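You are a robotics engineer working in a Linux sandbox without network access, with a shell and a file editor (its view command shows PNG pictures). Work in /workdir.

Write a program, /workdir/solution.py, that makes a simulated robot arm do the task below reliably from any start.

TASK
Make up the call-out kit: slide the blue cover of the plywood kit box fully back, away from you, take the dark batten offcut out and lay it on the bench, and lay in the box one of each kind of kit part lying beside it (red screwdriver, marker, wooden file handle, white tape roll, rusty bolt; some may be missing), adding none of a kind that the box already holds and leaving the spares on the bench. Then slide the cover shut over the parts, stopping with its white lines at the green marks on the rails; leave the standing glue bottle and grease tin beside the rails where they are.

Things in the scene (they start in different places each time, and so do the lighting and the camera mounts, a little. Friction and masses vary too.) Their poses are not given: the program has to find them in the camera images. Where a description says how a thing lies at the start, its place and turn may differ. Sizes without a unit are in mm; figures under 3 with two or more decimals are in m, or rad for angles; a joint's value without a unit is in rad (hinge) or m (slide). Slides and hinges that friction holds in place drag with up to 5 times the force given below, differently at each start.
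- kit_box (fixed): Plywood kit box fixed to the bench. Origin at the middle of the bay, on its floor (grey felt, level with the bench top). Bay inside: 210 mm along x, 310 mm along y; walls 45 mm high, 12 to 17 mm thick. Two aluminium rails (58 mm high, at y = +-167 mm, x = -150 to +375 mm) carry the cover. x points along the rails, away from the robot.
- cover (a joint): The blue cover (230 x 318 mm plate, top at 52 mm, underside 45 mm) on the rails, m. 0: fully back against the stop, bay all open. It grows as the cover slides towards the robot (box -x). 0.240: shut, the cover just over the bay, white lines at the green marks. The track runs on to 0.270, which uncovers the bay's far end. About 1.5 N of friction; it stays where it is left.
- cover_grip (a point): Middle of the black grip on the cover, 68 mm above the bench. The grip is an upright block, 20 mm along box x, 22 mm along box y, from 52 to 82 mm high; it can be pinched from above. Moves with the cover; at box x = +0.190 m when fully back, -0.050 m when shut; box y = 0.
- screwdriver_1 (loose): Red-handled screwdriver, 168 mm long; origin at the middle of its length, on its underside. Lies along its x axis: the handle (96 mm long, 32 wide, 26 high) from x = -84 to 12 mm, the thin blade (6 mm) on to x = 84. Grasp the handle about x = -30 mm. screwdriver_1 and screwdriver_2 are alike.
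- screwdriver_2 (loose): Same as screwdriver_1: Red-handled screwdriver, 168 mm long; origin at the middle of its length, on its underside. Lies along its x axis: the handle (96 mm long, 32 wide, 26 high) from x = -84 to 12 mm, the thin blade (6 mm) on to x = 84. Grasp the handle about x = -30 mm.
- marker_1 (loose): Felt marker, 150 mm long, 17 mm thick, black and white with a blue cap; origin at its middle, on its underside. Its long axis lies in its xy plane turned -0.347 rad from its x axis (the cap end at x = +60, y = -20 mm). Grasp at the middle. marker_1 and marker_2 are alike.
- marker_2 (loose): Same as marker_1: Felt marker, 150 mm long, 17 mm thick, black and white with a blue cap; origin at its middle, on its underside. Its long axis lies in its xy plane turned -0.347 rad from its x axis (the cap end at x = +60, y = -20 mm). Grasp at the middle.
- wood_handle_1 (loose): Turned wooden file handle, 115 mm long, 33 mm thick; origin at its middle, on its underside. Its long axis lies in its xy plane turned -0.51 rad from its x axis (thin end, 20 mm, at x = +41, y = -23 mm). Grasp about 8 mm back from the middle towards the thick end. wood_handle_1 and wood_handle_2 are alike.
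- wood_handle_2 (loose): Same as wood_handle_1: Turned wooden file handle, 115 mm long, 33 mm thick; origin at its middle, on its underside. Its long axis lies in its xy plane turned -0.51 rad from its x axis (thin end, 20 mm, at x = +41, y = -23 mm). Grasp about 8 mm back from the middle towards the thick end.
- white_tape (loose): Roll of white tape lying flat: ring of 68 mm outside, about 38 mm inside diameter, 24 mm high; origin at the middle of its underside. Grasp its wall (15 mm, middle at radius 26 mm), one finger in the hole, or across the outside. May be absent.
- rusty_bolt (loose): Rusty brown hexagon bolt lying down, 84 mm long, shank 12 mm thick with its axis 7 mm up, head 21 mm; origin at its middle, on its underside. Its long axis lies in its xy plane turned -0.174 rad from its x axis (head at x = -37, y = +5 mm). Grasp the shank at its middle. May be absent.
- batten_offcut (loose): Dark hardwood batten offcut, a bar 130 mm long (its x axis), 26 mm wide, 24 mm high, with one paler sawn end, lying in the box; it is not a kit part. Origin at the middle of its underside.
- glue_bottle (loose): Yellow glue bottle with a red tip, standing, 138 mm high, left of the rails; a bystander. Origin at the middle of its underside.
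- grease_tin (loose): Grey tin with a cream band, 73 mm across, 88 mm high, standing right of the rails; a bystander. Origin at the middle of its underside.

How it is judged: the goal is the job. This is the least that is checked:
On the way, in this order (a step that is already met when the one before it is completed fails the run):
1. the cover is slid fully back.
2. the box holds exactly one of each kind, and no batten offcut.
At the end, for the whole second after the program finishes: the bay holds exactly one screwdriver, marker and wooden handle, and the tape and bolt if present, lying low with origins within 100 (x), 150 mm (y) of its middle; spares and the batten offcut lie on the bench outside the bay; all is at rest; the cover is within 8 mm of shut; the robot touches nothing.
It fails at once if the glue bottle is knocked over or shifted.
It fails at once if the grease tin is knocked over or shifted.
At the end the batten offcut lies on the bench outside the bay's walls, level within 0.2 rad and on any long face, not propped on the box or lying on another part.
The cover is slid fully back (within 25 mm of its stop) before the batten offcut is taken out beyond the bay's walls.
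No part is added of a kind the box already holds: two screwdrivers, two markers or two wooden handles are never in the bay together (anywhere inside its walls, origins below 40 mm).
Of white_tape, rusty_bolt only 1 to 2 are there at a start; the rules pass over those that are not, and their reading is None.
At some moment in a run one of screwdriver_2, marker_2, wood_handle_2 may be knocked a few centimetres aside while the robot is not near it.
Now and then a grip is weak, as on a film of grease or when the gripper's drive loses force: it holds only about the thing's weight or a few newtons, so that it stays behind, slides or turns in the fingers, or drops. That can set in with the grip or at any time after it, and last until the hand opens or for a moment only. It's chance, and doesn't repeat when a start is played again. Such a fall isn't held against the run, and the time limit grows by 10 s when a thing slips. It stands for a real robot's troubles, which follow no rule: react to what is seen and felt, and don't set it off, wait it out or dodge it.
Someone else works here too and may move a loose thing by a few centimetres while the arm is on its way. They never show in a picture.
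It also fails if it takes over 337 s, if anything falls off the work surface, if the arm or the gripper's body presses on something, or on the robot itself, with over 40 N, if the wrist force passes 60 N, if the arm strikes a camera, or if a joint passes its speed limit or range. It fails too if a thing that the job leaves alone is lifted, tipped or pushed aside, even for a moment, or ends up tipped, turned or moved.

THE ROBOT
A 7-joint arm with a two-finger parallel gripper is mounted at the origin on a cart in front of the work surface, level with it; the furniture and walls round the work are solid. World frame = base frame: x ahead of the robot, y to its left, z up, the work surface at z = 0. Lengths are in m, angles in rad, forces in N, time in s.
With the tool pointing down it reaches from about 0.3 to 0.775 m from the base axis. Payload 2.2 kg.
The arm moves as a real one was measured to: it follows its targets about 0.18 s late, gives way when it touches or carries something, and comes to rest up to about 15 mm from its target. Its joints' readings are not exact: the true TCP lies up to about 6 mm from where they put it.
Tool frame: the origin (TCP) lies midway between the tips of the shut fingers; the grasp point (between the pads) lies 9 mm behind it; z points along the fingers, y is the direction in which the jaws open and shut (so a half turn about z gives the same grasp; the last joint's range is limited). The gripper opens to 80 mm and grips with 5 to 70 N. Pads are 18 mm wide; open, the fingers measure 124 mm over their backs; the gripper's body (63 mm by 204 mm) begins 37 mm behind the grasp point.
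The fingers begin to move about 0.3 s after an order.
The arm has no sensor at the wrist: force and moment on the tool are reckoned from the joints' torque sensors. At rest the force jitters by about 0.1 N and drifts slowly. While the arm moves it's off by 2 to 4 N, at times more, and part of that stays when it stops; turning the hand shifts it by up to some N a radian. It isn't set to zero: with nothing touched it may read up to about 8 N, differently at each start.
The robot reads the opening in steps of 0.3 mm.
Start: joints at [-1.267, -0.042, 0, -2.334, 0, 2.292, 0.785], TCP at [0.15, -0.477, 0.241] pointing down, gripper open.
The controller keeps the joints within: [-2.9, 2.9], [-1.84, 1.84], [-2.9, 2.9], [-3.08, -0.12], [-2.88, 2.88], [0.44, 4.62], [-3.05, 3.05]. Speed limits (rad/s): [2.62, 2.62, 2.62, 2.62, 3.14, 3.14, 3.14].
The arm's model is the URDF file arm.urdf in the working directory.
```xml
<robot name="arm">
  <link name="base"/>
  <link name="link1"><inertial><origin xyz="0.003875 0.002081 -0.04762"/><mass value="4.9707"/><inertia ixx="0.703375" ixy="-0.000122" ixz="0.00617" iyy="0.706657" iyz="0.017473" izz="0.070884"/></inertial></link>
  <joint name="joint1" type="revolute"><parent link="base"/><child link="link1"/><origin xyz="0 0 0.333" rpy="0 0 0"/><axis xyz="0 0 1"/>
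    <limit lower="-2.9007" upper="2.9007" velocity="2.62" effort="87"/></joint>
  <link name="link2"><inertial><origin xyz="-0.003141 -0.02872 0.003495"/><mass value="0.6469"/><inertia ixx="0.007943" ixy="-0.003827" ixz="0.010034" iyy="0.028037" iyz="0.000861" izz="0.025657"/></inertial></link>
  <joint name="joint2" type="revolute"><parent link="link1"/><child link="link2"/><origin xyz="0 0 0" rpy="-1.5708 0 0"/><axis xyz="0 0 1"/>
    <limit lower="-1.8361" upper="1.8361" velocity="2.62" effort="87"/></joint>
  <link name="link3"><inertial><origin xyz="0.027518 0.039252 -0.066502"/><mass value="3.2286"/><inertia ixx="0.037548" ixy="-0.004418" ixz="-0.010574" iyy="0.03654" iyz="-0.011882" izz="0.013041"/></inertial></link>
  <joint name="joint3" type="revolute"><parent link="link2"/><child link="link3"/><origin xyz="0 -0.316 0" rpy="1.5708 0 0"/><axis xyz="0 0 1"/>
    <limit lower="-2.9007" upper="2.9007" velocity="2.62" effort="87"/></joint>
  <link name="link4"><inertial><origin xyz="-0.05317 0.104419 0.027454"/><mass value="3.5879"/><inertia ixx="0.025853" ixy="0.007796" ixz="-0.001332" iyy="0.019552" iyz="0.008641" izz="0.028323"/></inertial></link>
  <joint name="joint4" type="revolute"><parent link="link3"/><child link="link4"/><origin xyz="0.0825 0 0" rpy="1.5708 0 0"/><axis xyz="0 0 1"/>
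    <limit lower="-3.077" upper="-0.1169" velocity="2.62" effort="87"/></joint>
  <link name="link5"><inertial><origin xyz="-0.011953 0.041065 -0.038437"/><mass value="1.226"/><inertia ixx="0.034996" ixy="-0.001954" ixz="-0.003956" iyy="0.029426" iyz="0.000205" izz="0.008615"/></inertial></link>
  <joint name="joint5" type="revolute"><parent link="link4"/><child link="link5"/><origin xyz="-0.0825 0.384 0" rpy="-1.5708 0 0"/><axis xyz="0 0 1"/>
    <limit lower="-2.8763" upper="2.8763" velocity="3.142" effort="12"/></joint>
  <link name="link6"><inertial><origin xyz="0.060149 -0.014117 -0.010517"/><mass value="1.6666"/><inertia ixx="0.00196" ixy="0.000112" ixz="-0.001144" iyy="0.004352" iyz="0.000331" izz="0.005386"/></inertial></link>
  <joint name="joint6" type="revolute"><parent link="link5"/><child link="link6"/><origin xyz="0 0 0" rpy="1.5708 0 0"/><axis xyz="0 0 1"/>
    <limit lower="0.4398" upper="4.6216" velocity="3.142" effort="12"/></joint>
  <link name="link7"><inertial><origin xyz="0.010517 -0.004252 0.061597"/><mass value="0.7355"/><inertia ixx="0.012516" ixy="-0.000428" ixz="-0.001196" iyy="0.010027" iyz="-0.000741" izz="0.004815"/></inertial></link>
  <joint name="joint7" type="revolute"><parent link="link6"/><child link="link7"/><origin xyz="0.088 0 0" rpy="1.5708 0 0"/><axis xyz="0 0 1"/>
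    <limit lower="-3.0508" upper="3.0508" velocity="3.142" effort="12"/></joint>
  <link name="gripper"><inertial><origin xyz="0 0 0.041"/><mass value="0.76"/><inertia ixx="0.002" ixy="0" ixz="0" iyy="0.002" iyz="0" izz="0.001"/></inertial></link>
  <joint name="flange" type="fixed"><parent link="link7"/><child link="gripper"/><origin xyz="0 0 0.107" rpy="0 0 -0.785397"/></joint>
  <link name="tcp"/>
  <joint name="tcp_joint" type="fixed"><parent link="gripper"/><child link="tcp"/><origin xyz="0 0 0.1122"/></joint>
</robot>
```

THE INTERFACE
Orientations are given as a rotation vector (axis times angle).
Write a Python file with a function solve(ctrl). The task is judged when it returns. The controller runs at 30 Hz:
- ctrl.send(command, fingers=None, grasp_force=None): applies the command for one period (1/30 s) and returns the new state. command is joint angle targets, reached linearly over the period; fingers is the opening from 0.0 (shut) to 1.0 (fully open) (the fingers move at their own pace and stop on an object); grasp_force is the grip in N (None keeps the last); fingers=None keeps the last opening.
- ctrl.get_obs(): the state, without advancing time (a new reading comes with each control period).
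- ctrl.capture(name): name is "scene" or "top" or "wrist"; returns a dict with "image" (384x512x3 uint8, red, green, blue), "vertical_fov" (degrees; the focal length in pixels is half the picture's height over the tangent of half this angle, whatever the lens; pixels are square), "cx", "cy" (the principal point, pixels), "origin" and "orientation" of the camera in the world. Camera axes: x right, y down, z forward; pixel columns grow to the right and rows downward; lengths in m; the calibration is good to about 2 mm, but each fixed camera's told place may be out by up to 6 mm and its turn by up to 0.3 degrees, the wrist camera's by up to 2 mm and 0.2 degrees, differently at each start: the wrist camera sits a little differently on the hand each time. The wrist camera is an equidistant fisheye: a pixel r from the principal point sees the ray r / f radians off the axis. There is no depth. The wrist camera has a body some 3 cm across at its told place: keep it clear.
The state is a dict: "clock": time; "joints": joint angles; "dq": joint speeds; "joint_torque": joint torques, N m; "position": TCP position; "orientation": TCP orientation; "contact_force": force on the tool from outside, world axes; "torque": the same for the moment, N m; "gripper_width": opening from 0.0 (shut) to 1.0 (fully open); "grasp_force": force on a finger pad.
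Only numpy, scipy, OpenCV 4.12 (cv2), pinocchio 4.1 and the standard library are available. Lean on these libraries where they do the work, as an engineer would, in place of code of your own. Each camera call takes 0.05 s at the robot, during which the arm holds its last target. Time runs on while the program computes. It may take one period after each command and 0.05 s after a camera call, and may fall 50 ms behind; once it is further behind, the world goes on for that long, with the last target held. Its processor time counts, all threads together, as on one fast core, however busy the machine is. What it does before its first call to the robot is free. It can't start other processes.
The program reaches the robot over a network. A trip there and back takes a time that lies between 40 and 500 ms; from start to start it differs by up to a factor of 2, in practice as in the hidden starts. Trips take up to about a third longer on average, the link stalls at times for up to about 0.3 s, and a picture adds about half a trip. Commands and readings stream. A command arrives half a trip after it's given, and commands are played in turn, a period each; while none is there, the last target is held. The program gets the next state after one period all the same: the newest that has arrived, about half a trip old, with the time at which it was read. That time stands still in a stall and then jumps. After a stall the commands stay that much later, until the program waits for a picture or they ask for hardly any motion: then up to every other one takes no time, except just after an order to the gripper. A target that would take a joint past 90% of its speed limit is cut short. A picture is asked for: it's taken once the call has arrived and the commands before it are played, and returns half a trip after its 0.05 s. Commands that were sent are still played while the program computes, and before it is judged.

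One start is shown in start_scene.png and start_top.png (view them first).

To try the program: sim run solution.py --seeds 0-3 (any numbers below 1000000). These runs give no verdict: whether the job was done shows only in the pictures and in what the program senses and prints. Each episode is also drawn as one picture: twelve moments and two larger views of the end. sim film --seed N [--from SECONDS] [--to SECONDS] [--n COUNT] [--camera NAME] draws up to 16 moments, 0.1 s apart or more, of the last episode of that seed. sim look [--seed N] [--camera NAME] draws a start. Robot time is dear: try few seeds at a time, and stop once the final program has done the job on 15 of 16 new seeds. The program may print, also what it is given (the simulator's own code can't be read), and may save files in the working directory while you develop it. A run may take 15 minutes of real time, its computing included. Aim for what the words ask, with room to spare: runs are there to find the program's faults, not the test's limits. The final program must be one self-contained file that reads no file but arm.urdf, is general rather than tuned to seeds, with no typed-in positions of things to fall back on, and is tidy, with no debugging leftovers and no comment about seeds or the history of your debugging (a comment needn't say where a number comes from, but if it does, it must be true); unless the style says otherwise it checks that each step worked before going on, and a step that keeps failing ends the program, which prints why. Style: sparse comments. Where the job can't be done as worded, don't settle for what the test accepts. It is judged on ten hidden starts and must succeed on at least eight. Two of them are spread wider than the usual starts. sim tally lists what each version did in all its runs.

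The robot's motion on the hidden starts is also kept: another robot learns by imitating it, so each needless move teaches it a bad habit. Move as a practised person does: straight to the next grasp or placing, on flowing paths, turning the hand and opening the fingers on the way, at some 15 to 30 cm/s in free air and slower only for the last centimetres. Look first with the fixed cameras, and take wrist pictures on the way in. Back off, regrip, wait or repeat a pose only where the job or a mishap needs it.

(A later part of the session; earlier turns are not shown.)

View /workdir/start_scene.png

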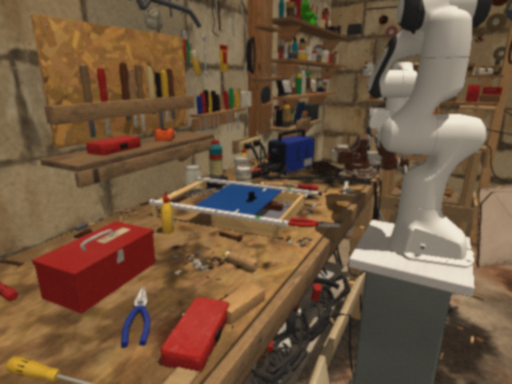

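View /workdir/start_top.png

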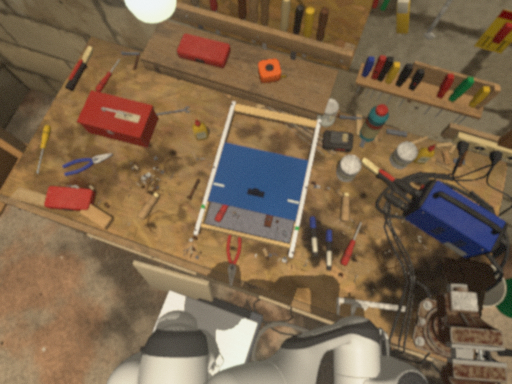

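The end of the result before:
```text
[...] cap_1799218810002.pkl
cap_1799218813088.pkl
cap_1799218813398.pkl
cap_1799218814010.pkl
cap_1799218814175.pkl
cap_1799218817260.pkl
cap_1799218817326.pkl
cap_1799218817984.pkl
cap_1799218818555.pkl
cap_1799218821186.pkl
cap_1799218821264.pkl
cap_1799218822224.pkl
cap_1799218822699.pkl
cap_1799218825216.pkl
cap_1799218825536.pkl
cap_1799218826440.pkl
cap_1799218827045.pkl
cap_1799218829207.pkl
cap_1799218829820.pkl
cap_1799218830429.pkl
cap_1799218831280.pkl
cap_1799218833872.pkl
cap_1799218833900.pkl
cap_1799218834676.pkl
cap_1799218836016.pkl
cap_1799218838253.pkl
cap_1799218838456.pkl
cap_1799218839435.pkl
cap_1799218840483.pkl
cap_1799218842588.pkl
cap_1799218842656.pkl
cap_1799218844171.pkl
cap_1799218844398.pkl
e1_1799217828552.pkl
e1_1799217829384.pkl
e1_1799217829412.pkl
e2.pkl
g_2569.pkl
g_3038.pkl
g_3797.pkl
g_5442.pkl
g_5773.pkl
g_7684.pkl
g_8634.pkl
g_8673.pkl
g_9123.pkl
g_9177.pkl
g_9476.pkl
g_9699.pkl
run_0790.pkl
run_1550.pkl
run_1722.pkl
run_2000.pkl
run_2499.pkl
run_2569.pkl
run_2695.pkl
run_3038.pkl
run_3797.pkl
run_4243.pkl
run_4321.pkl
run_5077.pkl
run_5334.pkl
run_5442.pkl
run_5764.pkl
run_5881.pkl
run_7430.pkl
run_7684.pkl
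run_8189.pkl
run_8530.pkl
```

```bash
cd /workdir && cat > dev/v15.py <<'E'
from lib import *
from base import *
ims=[]
for n,f in enumerate(sorted(glob.glob('data/cap_*'))):
    v=View(pickle.load(open(f,'rb'))['top']); b=Box.find(v); b.refine(v); B=find_bystanders(v,b)
    print(n,b.local(B[0,:2]).round(3),b.local(B[1,:2]).round(3))
    c,_,xy=v.plan(b.world([.16,-.335]),(.2,.15),.003,.088,b.yaw)
    im=np.ascontiguousarray(np.uint8(c)[...,::-1]); d=np.linalg.norm(xy-B[1,:2],axis=-1); i,j=np.unravel_index(d.argmin(),d.shape)
    cv2.circle(im,(int(j),int(i)),13,(0,255,0),1); im=cv2.resize(im[::-1,::-1].copy(),(125,165)); cv2.putText(im,str(n),(3,15),0,.5,(255,255,255),1); ims.append(im)
ims+=[ims[0]*0]*(-len(ims)%13)
cv2.imwrite('pics/a.png',np.vstack([np.hstack(ims[i:i+13]) for i in range(0,len(ims),13)]))
E
PYTHONPATH=dev python3 dev/v15.py
```

View /workdir/pics/a.png

```text
Traceback (most recent call last):
  File "/workdir/dev/v15.py", line 1, in <module>
    from lib import *
  File "/workdir/dev/lib.py", line 1, in <module>
    import pickle,glob,cv2,numpy as np
ModuleNotFoundError: No module named 'cv2'
```

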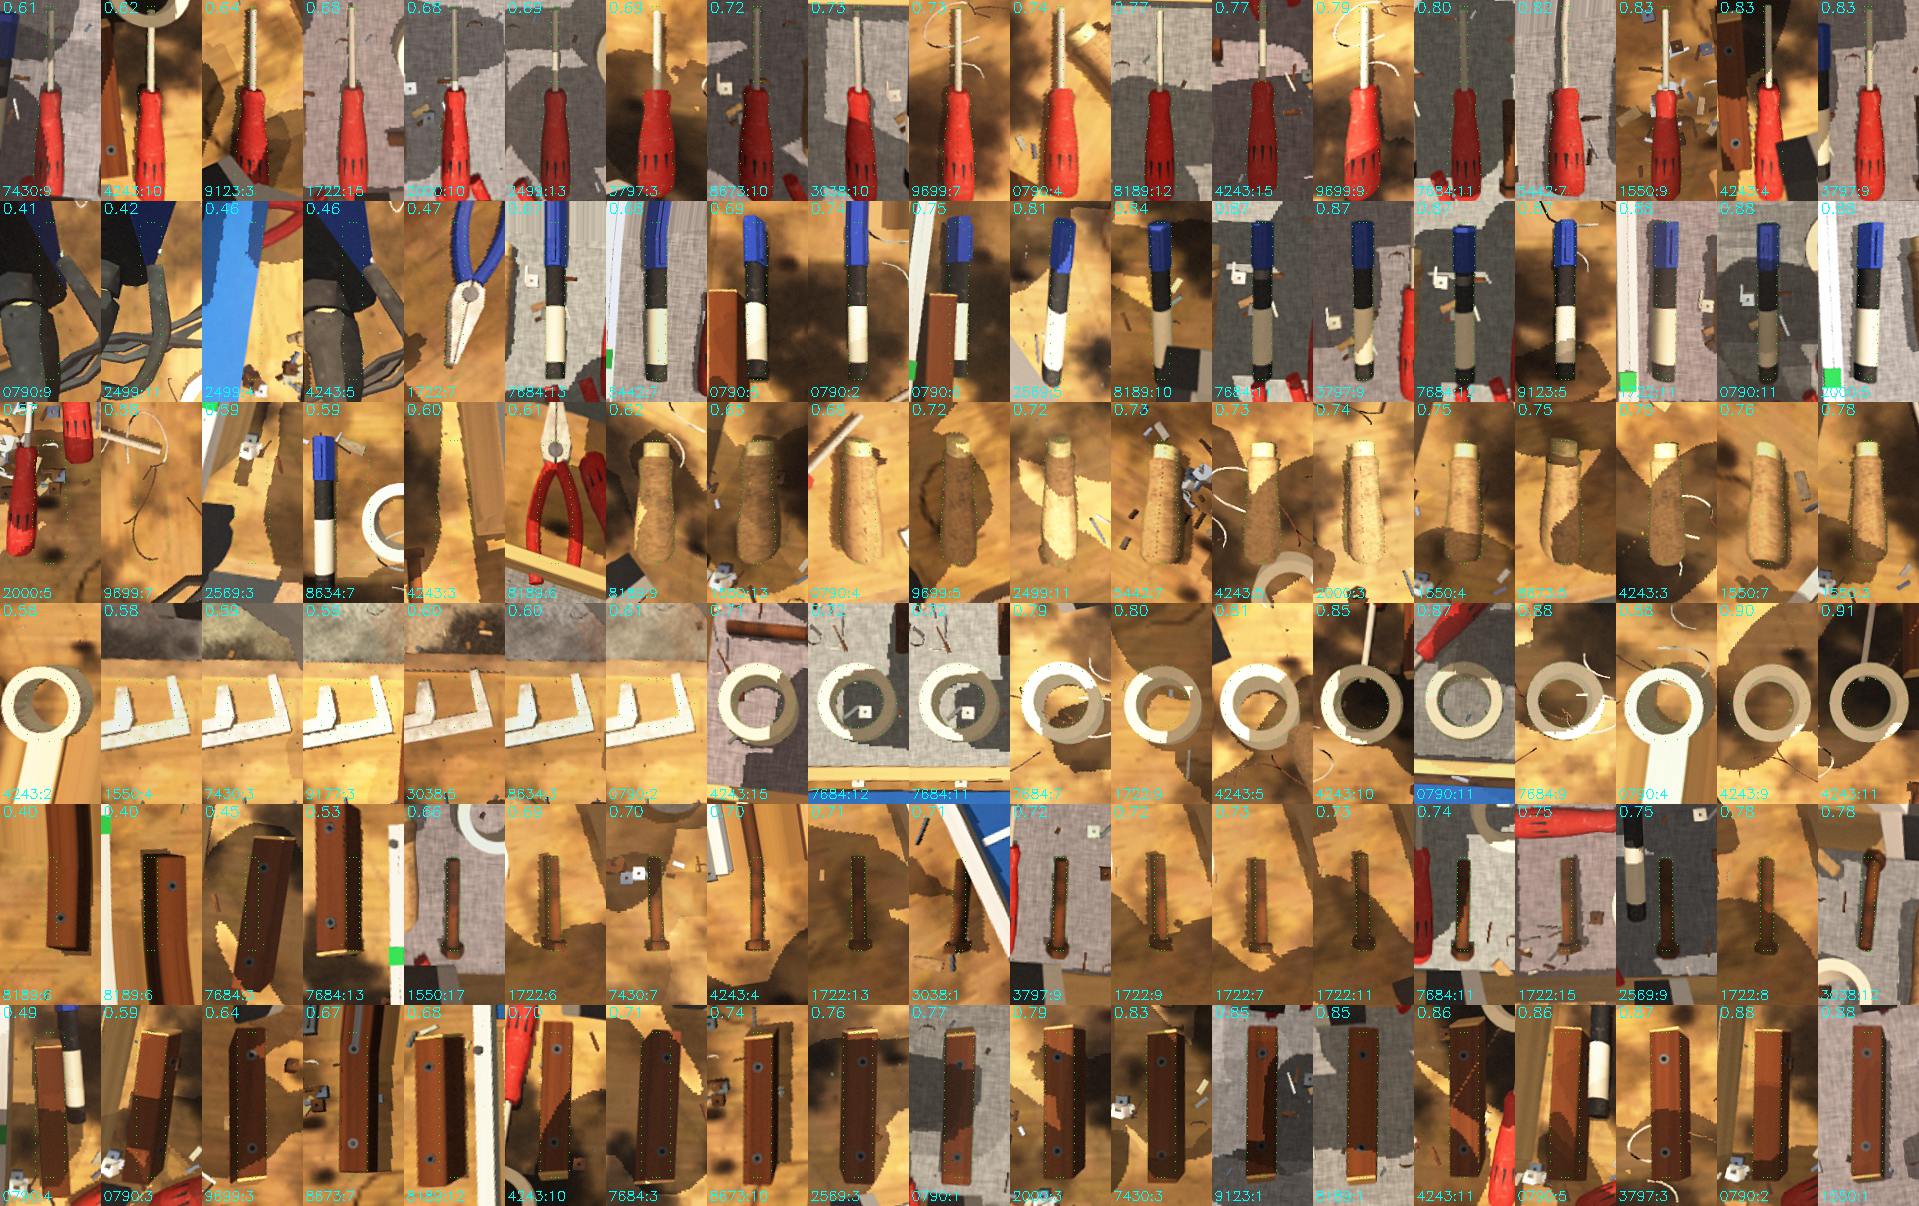

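```bash
cd /workdir && python3 dev/v15.py | paste - - 
```

View /workdir/pics/a.png

```text
0 [0.282 0.253] [ 0.223 -0.329]	1 [0.167 0.322] [ 0.289 -0.236]
2 [0.212 0.287] [ 0.256 -0.281]	3 [0.266 0.264] [ 0.253 -0.29 ]
4 [0.185 0.295] [ 0.271 -0.281]	5 [0.186 0.269] [ 0.238 -0.29 ]
6 [0.197 0.33 ] [ 0.274 -0.248]	7 [0.24  0.279] [ 0.235 -0.311]
8 [0.245 0.258] [ 0.229 -0.35 ]	9 [0.275 0.279] [ 0.229 -0.284]
10 [0.196 0.271] [ 0.244 -0.269]	11 [0.248 0.319] [ 0.277 -0.263]
12 [0.207 0.249] [ 0.289 -0.305]	13 [0.244 0.275] [ 0.253 -0.284]
14 [0.267 0.259] [ 0.22  -0.305]	15 [0.226 0.264] [ 0.265 -0.242]
16 [0.224 0.323] [ 0.244 -0.248]	17 [0.245 0.269] [ 0.253 -0.251]
18 [0.184 0.246] [ 0.295 -0.248]	19 [0.264 0.286] [ 0.259 -0.287]
20 [0.194 0.344] [ 0.244 -0.305]	21 [0.245 0.296] [ 0.244 -0.263]
22 [0.29  0.311] [ 0.229 -0.251]	23 [0.234 0.309] [ 0.25  -0.263]
24 [0.227 0.326] [ 0.226 -0.29 ]	25 [0.283 0.268] [ 0.241 -0.269]
26 [0.225 0.31 ] [ 0.241 -0.257]	27 [0.299 0.301] [ 0.124 -0.389]
28 [0.196 0.26 ] [ 0.235 -0.332]	29 [0.292 0.311] [ 0.235 -0.248]
30 [0.203 0.312] [ 0.28  -0.278]	31 [0.196 0.338] [ 0.217 -0.281]
32 [0.216 0.289] [ 0.286 -0.254]	33 [0.21  0.318] [ 0.229 -0.281]
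34 [0.239 0.236] [ 0.229 -0.272]	35 [0.308 0.267] [ 0.223 -0.317]
36 [0.263 0.268] [ 0.229 -0.284]	37 [0.272 0.262] [ 0.178 -0.317]
38 [0.227 0.348] [ 0.28  -0.227]	39 [0.236 0.289] [ 0.25  -0.281]
40 [0.201 0.301] [ 0.247 -0.311]	41 [0.211 0.257] [ 0.19  -0.329]
42 [0.244 0.281] [ 0.223 -0.311]	43 [0.264 0.264] [ 0.202 -0.293]
44 [0.24  0.256] [ 0.187 -0.341]	45 [0.334 0.265] [ 0.139 -0.311]
46 [0.251 0.307] [ 0.226 -0.266]	47 [0.195 0.313] [ 0.253 -0.266]
48 [0.282 0.284] [ 0.244 -0.278]	49 [0.238 0.249] [ 0.259 -0.26 ]
50 [0.256 0.253] [ 0.172 -0.29 ]	51 [0.231 0.273] [ 0.22  -0.272]
52 [0.22 0.31] [ 0.25  -0.302]	53 [0.298 0.285] [ 0.232 -0.296]
54 [0.298 0.268] [ 0.313 -0.269]	55 [0.236 0.27 ] [ 0.238 -0.287]
56 [0.198 0.287] [ 0.25 -0.29]	57 [0.254 0.284] [ 0.22  -0.269]
58 [0.243 0.27 ] [ 0.271 -0.239]	59 [0.244 0.25 ] [ 0.238 -0.29 ]
60 [0.321 0.252] [ 0.232 -0.272]	61 [0.275 0.236] [ 0.241 -0.296]
62 [0.217 0.334] [ 0.265 -0.299]	63 [0.235 0.218] [ 0.229 -0.341]
```

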